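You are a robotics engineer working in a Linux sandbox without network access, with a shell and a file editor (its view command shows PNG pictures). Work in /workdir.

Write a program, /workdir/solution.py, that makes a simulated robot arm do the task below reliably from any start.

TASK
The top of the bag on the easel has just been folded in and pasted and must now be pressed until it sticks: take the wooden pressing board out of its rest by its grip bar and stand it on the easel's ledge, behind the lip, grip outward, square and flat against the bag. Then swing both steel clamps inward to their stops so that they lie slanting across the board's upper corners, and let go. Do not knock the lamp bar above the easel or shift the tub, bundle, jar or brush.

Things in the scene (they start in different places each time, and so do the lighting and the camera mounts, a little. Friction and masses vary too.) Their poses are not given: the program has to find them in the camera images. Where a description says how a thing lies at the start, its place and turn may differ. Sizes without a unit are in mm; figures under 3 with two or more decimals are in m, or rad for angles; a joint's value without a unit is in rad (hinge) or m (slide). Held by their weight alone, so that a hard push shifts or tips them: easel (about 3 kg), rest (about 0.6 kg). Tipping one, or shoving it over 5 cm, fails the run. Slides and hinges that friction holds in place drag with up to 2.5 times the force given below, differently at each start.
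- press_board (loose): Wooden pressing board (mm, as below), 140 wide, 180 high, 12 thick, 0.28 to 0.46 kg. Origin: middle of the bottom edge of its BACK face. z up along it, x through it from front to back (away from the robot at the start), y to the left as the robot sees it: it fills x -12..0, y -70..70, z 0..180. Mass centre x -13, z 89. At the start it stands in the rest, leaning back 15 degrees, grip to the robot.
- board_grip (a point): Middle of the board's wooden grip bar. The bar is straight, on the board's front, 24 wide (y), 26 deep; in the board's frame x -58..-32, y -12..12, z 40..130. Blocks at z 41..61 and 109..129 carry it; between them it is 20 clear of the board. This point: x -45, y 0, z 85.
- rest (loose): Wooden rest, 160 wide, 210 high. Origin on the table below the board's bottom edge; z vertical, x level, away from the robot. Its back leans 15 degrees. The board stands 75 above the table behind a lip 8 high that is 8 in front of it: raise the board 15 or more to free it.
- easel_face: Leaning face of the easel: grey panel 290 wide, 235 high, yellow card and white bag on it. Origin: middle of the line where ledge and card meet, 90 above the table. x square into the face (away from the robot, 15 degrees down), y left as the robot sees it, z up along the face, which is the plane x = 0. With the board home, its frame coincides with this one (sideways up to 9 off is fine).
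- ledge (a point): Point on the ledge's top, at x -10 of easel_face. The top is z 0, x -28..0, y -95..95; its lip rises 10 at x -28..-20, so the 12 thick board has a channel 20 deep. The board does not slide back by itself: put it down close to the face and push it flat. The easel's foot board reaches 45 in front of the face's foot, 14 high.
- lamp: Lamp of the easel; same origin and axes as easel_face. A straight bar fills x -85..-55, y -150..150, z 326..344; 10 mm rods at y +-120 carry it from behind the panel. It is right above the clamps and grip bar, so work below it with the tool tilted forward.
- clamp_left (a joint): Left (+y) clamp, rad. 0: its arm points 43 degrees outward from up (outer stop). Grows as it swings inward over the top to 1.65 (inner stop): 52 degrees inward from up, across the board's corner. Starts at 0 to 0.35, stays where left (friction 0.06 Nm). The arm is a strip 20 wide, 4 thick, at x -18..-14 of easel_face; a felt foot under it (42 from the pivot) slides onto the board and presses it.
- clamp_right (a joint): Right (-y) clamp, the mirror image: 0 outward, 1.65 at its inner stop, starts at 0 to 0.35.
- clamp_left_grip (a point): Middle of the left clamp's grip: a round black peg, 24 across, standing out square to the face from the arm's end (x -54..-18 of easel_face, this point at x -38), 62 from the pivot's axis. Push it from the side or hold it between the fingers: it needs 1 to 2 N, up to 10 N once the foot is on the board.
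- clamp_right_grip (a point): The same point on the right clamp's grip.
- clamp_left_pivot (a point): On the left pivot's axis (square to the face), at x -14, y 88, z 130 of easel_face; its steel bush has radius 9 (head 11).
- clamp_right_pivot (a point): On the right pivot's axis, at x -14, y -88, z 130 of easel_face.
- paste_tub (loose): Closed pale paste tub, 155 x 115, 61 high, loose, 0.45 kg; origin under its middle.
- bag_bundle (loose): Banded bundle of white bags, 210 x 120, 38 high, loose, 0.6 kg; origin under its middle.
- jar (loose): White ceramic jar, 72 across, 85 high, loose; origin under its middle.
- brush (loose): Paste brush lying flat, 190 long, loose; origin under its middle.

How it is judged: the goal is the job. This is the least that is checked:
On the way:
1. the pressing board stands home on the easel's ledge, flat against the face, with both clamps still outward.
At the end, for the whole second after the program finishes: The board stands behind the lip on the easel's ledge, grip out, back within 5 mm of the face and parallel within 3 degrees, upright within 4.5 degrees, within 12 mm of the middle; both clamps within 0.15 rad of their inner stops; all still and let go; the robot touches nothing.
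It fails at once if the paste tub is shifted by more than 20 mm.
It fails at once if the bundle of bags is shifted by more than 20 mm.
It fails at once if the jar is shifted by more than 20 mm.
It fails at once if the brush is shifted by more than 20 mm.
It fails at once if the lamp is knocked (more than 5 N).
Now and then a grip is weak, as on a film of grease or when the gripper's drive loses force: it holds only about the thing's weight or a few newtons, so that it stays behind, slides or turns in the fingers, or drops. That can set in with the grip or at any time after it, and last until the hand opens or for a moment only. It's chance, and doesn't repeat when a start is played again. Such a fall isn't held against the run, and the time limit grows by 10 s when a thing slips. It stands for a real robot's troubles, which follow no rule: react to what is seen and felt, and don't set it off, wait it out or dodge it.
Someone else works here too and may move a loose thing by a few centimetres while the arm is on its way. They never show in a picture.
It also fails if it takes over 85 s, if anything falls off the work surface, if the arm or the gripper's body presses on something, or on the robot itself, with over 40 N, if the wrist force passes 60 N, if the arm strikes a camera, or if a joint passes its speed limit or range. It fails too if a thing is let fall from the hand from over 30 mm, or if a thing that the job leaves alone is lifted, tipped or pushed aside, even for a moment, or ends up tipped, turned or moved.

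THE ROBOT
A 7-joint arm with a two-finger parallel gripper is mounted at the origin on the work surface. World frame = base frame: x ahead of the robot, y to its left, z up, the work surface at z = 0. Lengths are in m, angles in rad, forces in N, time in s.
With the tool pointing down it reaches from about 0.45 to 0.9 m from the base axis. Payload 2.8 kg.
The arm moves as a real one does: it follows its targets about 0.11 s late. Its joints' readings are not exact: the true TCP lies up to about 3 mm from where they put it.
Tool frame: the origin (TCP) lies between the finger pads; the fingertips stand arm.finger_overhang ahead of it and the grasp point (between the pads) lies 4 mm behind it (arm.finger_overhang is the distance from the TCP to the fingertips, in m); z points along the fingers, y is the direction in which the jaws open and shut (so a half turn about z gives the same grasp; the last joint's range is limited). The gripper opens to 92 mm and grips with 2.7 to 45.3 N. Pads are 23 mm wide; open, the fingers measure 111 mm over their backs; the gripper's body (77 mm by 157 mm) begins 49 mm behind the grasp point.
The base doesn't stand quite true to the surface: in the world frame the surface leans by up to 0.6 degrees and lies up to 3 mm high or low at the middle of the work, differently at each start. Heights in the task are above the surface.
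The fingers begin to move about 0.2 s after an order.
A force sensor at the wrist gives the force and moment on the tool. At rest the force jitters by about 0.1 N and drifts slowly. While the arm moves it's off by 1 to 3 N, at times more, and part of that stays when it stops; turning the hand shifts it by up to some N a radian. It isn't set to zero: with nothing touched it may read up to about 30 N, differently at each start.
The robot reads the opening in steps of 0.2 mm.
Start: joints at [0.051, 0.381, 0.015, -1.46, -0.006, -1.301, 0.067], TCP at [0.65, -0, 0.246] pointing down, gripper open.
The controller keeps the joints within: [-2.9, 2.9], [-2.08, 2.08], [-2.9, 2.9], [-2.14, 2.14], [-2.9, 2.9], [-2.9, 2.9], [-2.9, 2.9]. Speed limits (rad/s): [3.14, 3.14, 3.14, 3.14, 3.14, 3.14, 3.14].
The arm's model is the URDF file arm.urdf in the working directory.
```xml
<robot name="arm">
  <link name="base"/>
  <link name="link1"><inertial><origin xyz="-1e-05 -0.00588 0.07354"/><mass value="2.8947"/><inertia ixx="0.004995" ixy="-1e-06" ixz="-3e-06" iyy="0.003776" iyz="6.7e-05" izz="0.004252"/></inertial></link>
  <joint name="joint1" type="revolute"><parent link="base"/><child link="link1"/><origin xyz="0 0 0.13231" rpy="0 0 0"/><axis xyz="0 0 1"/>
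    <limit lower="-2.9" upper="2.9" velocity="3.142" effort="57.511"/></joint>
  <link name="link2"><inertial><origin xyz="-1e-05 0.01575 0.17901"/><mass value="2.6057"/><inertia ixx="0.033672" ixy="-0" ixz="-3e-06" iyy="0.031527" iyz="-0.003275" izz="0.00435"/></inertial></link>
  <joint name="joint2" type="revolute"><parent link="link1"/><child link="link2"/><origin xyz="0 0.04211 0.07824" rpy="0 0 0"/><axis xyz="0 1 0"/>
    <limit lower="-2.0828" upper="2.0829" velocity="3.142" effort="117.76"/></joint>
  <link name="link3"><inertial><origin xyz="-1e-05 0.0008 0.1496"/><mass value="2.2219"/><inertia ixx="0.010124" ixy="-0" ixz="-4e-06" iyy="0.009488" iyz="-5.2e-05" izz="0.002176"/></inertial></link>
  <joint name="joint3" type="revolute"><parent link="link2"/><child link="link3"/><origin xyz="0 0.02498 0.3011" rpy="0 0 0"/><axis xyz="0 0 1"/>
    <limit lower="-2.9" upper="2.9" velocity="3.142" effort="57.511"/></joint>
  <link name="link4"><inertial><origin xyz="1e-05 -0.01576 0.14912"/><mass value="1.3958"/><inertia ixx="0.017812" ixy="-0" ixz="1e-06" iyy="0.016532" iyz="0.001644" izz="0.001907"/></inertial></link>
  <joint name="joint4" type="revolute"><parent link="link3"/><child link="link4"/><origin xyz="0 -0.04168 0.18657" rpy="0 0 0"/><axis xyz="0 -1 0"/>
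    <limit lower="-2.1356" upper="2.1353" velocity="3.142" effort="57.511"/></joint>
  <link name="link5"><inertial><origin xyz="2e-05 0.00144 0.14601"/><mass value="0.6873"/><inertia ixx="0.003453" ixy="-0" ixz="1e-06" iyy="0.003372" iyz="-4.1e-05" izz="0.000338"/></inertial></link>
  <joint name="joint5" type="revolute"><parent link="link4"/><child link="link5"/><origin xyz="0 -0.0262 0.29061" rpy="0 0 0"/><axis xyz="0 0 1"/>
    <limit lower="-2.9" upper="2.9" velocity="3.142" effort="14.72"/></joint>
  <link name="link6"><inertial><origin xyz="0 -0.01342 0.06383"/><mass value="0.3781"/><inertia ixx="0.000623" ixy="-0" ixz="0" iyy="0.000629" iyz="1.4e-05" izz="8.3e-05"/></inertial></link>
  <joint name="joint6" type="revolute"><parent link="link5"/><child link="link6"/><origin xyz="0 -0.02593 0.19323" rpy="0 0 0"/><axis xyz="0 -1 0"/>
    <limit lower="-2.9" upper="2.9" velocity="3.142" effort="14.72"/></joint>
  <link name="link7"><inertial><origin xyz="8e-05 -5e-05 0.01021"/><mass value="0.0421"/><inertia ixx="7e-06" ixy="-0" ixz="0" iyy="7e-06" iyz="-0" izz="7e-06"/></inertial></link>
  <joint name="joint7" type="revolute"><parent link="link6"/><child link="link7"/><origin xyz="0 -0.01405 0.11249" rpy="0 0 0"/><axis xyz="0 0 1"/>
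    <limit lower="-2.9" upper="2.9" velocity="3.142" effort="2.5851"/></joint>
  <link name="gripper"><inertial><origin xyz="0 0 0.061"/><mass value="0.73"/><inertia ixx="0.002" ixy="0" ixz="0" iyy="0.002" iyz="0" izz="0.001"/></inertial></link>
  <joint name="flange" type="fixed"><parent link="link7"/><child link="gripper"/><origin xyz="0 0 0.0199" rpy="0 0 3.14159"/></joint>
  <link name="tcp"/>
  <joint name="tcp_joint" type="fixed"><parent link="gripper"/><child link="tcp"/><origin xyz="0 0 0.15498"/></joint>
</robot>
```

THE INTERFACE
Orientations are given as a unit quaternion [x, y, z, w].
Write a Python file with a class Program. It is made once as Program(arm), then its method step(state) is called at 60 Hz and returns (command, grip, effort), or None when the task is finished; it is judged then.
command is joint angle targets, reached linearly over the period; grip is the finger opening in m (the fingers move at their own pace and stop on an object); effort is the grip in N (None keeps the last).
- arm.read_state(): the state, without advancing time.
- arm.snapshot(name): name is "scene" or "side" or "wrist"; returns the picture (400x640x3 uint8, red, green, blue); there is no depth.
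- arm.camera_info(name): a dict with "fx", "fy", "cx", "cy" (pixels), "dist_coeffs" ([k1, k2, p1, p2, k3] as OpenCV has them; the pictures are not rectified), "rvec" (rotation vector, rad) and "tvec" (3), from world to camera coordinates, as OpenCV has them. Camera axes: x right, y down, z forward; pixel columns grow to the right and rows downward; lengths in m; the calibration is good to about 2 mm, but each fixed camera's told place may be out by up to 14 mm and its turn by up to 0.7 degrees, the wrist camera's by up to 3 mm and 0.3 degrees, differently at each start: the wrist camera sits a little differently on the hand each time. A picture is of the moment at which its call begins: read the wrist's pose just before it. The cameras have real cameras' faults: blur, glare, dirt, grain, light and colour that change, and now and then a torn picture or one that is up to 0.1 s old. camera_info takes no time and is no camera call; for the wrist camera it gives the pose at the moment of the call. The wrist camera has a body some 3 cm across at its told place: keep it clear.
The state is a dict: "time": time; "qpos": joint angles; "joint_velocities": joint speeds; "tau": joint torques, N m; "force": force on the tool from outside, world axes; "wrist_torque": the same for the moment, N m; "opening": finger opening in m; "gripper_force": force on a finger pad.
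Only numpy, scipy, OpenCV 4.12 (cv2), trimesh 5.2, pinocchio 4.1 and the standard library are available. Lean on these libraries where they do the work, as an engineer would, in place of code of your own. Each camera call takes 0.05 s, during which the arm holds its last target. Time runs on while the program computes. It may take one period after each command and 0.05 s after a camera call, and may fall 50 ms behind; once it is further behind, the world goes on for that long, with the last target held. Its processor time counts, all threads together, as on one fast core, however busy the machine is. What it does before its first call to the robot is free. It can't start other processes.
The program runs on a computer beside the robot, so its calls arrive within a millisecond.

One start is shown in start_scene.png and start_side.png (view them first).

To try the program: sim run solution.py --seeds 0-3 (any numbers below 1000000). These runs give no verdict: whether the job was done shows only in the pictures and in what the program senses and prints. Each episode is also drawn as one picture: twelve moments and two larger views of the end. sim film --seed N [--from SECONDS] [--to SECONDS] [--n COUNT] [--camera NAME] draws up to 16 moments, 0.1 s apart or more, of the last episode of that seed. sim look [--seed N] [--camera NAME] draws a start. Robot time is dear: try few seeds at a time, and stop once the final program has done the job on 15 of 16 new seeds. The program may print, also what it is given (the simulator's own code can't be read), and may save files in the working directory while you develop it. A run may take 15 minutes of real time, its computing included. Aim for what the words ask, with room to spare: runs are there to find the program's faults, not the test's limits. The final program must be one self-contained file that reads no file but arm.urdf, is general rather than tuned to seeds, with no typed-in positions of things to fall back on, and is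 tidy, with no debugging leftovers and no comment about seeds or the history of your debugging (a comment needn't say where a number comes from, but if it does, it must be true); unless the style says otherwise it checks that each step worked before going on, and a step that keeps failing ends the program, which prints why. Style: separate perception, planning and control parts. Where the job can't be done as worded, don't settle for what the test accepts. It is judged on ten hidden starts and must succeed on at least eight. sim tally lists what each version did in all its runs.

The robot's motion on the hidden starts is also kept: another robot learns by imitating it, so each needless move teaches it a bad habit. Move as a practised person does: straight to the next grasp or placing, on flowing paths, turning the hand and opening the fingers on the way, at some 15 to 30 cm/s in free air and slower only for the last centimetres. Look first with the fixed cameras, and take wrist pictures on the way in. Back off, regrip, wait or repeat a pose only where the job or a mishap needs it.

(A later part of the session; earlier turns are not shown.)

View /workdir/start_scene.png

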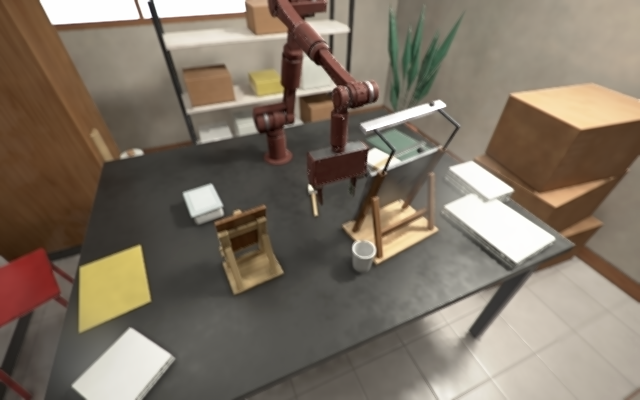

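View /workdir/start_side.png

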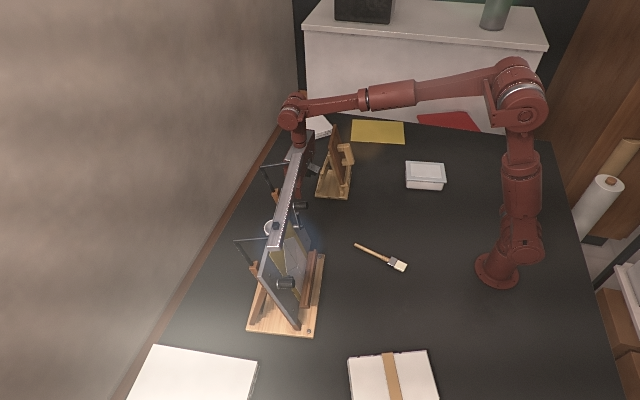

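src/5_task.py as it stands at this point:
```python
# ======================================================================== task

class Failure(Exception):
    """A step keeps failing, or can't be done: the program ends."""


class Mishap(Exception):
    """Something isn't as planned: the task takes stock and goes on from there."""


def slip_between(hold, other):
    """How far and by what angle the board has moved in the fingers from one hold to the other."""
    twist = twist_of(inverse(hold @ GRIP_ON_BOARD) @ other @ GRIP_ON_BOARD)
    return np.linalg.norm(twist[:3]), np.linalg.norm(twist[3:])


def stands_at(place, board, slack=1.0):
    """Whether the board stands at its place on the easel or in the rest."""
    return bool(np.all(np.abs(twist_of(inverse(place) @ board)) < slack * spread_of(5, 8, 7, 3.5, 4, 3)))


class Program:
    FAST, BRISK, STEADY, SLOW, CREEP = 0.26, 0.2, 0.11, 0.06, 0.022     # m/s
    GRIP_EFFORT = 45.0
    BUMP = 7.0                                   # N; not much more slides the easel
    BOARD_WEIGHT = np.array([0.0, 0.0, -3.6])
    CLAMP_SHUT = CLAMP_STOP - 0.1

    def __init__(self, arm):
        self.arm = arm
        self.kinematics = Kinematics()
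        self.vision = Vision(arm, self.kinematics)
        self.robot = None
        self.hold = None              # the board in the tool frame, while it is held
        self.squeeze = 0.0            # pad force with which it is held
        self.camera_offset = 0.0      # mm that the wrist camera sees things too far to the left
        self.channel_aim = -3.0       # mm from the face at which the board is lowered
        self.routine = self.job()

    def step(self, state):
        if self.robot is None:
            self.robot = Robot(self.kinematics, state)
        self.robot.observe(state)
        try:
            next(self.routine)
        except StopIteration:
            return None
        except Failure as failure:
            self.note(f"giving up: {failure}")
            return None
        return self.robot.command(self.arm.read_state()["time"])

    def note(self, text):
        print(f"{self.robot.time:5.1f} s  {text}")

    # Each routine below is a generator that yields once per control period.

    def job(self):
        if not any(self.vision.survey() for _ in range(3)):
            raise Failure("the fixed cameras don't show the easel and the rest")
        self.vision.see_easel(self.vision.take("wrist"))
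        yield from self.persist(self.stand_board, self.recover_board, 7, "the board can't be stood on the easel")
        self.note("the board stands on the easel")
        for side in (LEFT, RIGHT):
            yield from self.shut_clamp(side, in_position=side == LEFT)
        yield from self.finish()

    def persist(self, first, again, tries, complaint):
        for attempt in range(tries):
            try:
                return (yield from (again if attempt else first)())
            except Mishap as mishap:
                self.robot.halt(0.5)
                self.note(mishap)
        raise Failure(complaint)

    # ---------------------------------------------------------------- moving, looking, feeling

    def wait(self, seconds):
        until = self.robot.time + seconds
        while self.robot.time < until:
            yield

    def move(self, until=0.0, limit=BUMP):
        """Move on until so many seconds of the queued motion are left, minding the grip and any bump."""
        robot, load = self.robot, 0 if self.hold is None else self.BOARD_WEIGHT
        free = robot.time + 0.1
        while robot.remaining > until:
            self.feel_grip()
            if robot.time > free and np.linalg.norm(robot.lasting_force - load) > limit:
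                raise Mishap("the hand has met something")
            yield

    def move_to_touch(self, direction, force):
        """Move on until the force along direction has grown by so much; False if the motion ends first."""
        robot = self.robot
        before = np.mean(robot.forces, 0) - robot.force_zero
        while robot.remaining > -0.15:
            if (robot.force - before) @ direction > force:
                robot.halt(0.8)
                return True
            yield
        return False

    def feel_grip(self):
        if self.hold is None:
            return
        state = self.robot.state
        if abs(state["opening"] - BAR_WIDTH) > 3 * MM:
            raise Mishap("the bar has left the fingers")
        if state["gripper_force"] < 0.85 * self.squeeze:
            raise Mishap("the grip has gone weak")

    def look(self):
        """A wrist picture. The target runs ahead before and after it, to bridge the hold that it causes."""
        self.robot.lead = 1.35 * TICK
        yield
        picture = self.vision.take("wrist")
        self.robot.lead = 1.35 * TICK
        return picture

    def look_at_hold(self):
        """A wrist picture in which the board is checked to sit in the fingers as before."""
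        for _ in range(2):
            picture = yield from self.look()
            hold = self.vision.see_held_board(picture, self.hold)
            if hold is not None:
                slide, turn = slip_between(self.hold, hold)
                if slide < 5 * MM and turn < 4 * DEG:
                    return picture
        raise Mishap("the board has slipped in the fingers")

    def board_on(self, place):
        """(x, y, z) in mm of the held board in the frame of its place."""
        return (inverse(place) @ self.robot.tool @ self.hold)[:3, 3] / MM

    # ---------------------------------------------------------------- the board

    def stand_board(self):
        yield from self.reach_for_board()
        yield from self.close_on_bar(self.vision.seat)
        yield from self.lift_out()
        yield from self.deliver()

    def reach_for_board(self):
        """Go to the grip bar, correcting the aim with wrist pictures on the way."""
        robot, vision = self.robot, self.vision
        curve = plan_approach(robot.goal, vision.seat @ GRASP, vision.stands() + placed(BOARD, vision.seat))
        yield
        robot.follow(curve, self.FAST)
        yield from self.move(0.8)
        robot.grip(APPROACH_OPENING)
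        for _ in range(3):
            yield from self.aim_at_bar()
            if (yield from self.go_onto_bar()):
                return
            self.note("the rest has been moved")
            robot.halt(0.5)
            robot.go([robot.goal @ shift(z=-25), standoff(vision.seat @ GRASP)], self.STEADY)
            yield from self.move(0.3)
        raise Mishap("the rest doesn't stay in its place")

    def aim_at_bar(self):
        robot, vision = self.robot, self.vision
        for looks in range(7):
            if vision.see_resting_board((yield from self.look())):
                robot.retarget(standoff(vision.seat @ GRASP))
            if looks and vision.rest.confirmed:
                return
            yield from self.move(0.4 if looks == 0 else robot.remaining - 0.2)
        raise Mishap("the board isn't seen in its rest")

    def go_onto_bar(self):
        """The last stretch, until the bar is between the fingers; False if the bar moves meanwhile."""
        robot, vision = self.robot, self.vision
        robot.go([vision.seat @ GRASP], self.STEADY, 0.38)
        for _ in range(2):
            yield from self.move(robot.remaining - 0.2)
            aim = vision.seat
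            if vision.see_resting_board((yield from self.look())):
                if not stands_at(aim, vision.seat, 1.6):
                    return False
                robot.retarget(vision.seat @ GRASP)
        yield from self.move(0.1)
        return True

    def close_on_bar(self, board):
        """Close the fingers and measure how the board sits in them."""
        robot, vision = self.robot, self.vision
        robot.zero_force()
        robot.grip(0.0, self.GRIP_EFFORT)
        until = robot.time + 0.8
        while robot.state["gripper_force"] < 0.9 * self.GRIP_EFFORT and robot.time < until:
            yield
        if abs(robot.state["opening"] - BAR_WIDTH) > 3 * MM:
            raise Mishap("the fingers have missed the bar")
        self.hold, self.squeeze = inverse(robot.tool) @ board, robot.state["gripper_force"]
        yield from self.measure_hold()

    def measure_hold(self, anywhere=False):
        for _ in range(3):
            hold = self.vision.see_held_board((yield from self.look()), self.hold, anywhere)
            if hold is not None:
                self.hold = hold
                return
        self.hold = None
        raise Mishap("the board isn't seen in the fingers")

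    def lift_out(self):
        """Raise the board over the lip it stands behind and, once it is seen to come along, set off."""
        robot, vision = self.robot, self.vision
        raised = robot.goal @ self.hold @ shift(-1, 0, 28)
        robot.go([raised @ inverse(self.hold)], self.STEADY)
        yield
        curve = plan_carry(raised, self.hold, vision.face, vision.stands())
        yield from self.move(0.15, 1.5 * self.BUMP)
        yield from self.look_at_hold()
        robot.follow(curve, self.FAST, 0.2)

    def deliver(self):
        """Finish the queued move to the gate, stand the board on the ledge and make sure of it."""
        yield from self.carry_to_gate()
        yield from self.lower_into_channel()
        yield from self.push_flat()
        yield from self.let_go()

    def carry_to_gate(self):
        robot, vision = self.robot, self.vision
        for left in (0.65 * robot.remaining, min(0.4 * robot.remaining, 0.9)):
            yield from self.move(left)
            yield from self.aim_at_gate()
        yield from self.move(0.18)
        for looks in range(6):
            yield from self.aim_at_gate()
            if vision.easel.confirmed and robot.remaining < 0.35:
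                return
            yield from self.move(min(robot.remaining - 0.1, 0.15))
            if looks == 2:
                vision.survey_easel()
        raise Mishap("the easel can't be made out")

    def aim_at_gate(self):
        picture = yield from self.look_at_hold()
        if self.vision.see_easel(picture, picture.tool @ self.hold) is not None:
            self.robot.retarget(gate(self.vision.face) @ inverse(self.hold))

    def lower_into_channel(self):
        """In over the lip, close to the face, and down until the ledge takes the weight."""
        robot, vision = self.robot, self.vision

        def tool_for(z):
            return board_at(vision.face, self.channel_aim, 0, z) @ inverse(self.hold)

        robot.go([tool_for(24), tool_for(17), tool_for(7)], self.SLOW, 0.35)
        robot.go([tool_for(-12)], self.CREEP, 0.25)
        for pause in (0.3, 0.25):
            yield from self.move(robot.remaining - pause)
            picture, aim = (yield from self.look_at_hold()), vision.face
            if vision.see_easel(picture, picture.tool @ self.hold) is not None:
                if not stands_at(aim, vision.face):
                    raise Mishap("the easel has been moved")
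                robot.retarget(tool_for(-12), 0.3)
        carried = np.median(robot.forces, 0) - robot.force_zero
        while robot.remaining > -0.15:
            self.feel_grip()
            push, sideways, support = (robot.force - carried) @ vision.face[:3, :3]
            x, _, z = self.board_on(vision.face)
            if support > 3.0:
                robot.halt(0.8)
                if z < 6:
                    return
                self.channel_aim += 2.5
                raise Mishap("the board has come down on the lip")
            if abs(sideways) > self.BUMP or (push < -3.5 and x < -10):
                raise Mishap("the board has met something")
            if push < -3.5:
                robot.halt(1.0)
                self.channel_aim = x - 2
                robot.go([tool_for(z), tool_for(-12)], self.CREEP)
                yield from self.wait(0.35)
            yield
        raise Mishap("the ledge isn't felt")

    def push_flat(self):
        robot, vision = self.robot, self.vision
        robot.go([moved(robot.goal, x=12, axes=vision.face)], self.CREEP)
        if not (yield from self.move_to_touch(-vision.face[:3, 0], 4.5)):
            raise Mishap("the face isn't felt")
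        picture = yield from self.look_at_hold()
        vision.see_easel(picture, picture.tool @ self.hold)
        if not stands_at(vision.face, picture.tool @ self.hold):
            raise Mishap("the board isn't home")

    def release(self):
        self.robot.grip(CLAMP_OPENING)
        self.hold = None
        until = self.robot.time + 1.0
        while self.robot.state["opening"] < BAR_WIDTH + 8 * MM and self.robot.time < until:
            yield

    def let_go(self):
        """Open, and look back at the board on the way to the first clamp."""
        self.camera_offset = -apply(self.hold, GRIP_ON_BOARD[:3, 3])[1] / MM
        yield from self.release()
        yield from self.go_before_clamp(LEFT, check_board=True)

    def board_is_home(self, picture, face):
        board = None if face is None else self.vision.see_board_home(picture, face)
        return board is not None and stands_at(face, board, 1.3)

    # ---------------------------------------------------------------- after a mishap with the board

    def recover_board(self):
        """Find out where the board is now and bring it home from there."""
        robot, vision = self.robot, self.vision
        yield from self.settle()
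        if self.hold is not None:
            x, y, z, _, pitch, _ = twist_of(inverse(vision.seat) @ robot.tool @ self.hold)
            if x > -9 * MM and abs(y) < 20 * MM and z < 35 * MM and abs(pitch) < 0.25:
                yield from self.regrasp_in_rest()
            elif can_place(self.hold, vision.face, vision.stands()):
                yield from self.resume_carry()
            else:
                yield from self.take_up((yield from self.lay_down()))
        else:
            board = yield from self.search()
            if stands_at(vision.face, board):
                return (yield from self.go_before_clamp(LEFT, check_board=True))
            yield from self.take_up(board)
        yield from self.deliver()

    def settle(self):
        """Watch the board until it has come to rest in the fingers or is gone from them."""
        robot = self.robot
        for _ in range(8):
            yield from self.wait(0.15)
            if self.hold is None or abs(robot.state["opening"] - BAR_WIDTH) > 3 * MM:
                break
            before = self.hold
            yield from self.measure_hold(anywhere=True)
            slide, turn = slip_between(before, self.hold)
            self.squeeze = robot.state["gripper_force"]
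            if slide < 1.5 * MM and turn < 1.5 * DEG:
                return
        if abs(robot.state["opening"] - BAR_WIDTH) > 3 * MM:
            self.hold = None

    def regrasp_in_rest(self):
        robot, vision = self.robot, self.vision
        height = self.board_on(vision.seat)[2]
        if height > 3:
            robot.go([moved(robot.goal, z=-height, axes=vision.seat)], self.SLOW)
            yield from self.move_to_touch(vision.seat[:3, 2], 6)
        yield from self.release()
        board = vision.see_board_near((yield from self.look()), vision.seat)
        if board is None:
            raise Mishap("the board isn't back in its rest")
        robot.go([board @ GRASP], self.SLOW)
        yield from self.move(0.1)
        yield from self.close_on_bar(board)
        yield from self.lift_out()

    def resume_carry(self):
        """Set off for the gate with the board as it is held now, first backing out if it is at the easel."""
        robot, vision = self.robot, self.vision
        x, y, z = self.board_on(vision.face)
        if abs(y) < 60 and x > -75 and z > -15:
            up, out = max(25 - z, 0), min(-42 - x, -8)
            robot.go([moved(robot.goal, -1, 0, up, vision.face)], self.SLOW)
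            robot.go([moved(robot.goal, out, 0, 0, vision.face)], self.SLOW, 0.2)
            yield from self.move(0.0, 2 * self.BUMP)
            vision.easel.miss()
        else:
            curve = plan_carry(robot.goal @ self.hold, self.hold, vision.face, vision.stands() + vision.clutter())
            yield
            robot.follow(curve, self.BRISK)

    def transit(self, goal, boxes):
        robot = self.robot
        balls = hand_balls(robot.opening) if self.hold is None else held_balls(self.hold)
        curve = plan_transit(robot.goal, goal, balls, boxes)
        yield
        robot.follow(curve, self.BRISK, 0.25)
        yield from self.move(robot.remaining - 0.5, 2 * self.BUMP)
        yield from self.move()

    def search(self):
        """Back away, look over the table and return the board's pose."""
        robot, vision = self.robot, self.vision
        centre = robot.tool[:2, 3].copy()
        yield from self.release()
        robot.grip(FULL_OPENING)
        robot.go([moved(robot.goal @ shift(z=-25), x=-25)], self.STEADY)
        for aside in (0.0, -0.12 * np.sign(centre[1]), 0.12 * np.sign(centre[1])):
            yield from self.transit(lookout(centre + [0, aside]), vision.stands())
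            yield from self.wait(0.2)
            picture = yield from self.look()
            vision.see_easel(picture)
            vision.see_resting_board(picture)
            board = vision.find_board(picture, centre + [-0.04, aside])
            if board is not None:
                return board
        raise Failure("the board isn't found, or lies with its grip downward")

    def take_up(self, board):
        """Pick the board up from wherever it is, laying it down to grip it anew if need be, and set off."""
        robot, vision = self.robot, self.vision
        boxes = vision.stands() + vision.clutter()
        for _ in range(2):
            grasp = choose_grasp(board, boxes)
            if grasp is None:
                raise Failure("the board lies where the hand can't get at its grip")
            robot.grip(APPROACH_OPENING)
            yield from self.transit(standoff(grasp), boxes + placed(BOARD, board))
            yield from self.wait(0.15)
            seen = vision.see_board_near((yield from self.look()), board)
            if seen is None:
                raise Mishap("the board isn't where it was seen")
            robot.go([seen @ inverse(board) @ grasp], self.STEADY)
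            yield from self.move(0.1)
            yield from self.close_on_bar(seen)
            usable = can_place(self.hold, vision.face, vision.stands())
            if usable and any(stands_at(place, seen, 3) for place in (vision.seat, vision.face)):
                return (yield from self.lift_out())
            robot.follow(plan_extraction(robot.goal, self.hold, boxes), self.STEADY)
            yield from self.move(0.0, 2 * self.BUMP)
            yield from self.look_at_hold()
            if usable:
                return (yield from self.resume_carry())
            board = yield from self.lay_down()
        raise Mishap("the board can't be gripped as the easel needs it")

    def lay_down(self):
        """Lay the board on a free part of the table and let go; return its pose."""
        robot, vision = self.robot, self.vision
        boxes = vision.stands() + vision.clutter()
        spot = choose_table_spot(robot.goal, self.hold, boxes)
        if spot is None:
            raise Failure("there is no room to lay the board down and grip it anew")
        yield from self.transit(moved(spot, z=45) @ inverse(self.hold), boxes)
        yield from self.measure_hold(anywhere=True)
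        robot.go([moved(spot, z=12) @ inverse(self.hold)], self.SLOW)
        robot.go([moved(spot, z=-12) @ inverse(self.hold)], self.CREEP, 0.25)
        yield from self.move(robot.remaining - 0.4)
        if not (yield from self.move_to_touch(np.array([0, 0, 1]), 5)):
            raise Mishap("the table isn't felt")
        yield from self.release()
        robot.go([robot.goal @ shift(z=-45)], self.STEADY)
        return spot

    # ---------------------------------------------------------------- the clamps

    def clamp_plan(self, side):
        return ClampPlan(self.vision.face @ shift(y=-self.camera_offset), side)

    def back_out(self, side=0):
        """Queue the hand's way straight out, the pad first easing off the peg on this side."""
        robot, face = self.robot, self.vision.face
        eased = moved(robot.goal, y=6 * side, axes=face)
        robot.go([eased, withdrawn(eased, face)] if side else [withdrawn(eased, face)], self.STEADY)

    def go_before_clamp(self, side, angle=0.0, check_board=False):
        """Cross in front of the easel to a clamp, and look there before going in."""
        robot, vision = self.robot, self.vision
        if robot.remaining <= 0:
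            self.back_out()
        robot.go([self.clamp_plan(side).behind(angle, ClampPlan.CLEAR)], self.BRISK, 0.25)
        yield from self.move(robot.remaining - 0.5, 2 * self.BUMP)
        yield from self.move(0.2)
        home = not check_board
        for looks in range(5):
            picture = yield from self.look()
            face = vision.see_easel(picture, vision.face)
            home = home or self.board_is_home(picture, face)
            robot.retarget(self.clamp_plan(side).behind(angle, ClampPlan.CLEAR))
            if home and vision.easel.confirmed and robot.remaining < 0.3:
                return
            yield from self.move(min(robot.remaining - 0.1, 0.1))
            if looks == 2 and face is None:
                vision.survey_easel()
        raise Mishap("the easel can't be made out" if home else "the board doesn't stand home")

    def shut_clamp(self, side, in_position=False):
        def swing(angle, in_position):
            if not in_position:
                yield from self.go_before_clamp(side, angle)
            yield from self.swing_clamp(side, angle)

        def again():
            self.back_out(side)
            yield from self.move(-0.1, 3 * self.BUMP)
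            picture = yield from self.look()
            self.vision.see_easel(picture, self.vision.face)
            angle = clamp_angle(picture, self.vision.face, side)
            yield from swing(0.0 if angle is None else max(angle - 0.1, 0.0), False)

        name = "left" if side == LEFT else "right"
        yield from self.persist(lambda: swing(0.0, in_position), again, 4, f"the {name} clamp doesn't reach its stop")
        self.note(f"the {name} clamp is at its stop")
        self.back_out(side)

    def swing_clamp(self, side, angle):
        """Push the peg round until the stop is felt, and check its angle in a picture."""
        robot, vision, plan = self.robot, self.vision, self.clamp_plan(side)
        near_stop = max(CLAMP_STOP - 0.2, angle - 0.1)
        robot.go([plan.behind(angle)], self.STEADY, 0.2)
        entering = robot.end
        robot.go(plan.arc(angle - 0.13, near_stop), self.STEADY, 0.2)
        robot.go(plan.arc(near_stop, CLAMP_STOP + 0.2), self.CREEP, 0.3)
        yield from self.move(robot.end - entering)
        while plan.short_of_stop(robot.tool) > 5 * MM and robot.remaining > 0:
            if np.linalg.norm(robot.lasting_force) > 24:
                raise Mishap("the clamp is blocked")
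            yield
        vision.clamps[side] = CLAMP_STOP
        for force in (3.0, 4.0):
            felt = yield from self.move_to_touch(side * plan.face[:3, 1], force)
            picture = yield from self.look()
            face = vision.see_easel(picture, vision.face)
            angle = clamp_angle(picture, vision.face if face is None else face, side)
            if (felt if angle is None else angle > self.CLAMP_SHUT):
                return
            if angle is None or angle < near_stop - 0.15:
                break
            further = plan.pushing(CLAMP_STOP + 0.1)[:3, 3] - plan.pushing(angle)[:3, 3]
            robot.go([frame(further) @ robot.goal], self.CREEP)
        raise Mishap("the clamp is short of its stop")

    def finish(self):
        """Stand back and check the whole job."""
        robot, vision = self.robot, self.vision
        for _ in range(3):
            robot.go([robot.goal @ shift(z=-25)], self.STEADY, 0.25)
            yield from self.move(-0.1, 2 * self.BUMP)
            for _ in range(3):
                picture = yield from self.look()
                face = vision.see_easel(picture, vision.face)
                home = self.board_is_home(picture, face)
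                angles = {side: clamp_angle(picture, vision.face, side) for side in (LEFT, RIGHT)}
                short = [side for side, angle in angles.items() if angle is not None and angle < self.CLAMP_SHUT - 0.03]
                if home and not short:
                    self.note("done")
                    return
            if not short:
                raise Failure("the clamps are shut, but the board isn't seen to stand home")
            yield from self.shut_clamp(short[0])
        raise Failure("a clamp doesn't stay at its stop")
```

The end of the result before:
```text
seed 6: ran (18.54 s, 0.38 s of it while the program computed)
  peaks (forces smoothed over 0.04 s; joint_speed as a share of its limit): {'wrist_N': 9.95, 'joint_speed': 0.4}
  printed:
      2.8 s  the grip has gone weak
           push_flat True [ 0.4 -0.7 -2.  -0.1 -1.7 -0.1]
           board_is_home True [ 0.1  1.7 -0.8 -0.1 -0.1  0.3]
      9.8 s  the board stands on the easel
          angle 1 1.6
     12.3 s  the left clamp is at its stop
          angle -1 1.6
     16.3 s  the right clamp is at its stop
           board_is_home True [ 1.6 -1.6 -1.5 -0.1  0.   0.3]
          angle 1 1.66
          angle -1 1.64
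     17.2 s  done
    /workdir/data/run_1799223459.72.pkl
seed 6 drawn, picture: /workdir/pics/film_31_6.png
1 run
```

```bash
cd /workdir && python3 - <<'E'
p='src/5_task.py';s=open(p).read()
s=s.replace('''        robot, vision = self.robot, self.vision
        robot.zero_force()''','''        robot = self.robot
        robot.zero_force()''')
open(p,'w').write(s)
E
cd dev; python3 ana.py 3459.72 1.5 8 | tail -40
```

View /workdir/pics/film_31_6.png

View /workdir/pics/a.png

```text
 2  0.42 v0.00 near_easel      [ 584.2 -269.7    2.3    0.1   -0.    -0.7] 0.74 147 [0.6 1.1 1.7 0.4 0.3 0.3]
 2  0.42 v0.00 near_easel      [ 584.3 -269.8    2.2    0.1    0.    -0.7] 0.71 150 [0.6 1.1 1.7 0.4 0.3 0.4]
 2  0.42 v0.00 near_easel      [ 584.4 -270.8    2.3    0.1    0.    -0.5] 0.73 147 [0.7 1.5 1.7 0.4 0.3 0.4]
 3  1.04 v0.23 near_rest       [618.7  96.3   5.7  -0.    0.2  10.8] 0.65 219 [0.4 0.6 1.1 0.2 0.1 0.2]
 3  1.04 v0.23 standing_board  [619.3  96.6   5.4  -0.    0.3  11.7] 0.72  92 [1.4 1.7 1.5 0.4 0.3 0.3]
 3  1.04 v0.23 near_rest       [618.7  96.4   5.5  -0.    0.2  10.8] 0.68 219 [0.4 0.5 1.1 0.2 0.2 0.2]
 3  1.04 v0.23 standing_board  [619.3  96.6   5.4  -0.    0.4  11.7] 0.73  93 [1.4 1.7 1.4 0.4 0.3 0.3]
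 4  1.44 v0.23 near_rest       [618.4  99.5   3.9  -0.    0.4  11.3] 0.83 164 [0.5 0.7 0.5 0.2 0.1 0.2]
 4  1.44 v0.23 standing_board  [618.5  99.5   3.8   0.    0.5  11.4] 0.84 138 [1.2 0.9 0.5 0.3 0.3 0.3]
 5  1.66 v0.17 near_rest       [618.6  99.5   2.9   0.    0.6  11.4] 0.85 165 [0.5 0.7 0.5 0.2 0.1 0.2]
 5  1.66 v0.17 standing_board  [618.6  99.5   2.9   0.    0.6  11.4] 0.91 144 [1.1 0.8 0.4 0.3 0.3 0.2]
 6  1.88 v0.13 near_rest       [621.1 100.   -1.8   0.    0.6  11.4] 0.85 171 [0.4 0.6 0.4 0.2 0.1 0.2]
 6  1.88 v0.13 standing_board  [621.5 100.2  -1.9   0.    0.5  11.4] 0.89 160 [0.9 0.7 0.3 0.2 0.2 0.2]
 7  2.62 v0.00 loose_board     [ 0.8 -0.8 -0.2 -0.2  0.1 -0.1] 0.85 154 [0.2 0.3 0.2 0.2 0.2 0.2]
 8  2.94 v0.00 loose_board     [601.3  95.1 178.7  -0.2  15.6  11.4] 0.86 155 [0.2 0.3 0.2 0.2 0.2 0.2]
 9  3.27 v0.02 loose_board     [601.7  95.1 179.   -0.2  15.9  11.4] 0.85 166 [0.2 0.3 0.2 0.2 0.2 0.2]
10  3.89 v0.00 loose_board     [ 0.2 -0.5 -1.1 -0.2 -0.   0. ] 0.85 157 [0.2 0.3 0.2 0.2 0.2 0.2]
11  4.22 v0.13 loose_board     [ 0.2 -0.7 -1.1 -0.1  0.1  0.1] 0.88 155 [0.2 0.3 0.2 0.2 0.2 0.2]
12  5.01 v0.26 loose_board     [ 0.1 -0.8 -1.  -0.1  0.1  0.1] 0.83 132 [0.3 0.3 0.3 0.2 0.2 0.2]
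12  5.01 v0.26 near_easel      [ 585.5 -268.5    4.2   -0.1    0.5   -0.1] 0.89 100 [0.6 2.  3.2 0.4 0.3 0.4]
13  5.56 v0.26 loose_board     [ 0.9 -1.  -1.6 -0.3 -0.  -0.2] 0.83 129 [0.3 0.3 0.3 0.3 0.3 0.2]
13  5.56 v0.26 near_easel      [ 578.8 -272.7    2.8    0.     0.2   -1.2] 0.57  72 [1.3 2.2 2.8 0.5 0.4 0.7]
13  5.56 v0.26 near_easel      [ 578.6 -284.     5.7    0.2   -0.    -1.7] 0.82  71 [1.1 1.5 2.2 0.5 0.4 0.6]
14  6.26 v0.14 loose_board     [ 0.5 -1.6 -1.4 -0.1  0.1  0.2] 0.89 144 [0.2 0.4 0.2 0.3 0.2 0.3]
14  6.26 v0.14 near_easel      [ 582.5 -267.5    5.3   -0.     0.6    0.3] 0.96  42 [1.3 0.7 1.1 0.3 0.3 0.4]
15  6.58 v0.05 loose_board     [ 1.  -1.3 -1.7 -0.3 -0.3 -0.1] 0.85 127 [0.3 0.4 0.2 0.3 0.3 0.3]
15  6.58 v0.05 near_easel      [ 581.5 -267.8    5.4   -0.1    0.8   -0. ] 0.96  92 [0.3 0.5 0.8 0.2 0.2 0.2]
16  6.84 v0.06 loose_board     [ 1.1 -1.  -1.7 -0.4 -0.6 -0.1] 0.88 106 [0.3 0.3 0.3 0.2 0.4 0.2]
16  6.84 v0.06 near_easel      [ 584.1 -267.4    4.6   -0.2    0.5    0.1] 0.93  80 [0.5 0.6 1.3 0.3 0.3 0.2]
17  8.12 v0.01 loose_board     [ 1.  -0.9 -1.9 -0.4 -0.6 -0.1] 0.88 113 [0.3 0.3 0.2 0.2 0.3 0.2]
17  8.12 v0.01 near_easel      [ 583.3 -268.     4.3   -0.1    0.6   -0.1] 0.88  96 [0.4 0.4 0.9 0.2 0.3 0.1]
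18  9.76 v0.14 near_easel      [ 581.8 -267.7    5.8   -0.1    0.6   -0. ] 0.92 153 [0.3 0.8 1.8 0.2 0.2 0.2]
18  9.76 v0.14 loose_board     [ 564.  -265.7  195.7   -0.1   15.5    0.2] 0.59  80 [1.1 1.2 1.2 0.6 0.7 0.5]
19 12.29 v0.01 near_easel      [ 581.6 -267.9    2.2   -0.1    0.5   -0.1] 0.84 127 [1.  0.7 0.3 0.2 0.2 0.2]
20 13.68 v0.14 near_easel      [ 577.2 -274.7    1.5   -0.1    1.1   -0.1] 0.93 192 [0.3 0.5 0.6 0.1 0.2 0.1]
21 16.32 v0.00 near_easel      [ 580.9 -268.     2.2   -0.2    0.6   -0.1] 0.80 145 [0.8 0.7 0.2 0.1 0.2 0.2]
22 17.19 v0.01 near_easel      [ 579.9 -268.1    3.1   -0.2    0.7   -0.1] 0.85 278 [0.4 0.5 0.3 0.1 0.1 0.2]
22 17.19 v0.01 loose_board     [ 563.6 -269.1  192.    -0.2   15.7    0.2] 0.85  50 [1.1 0.6 1.2 0.4 0.7 0.6]
```

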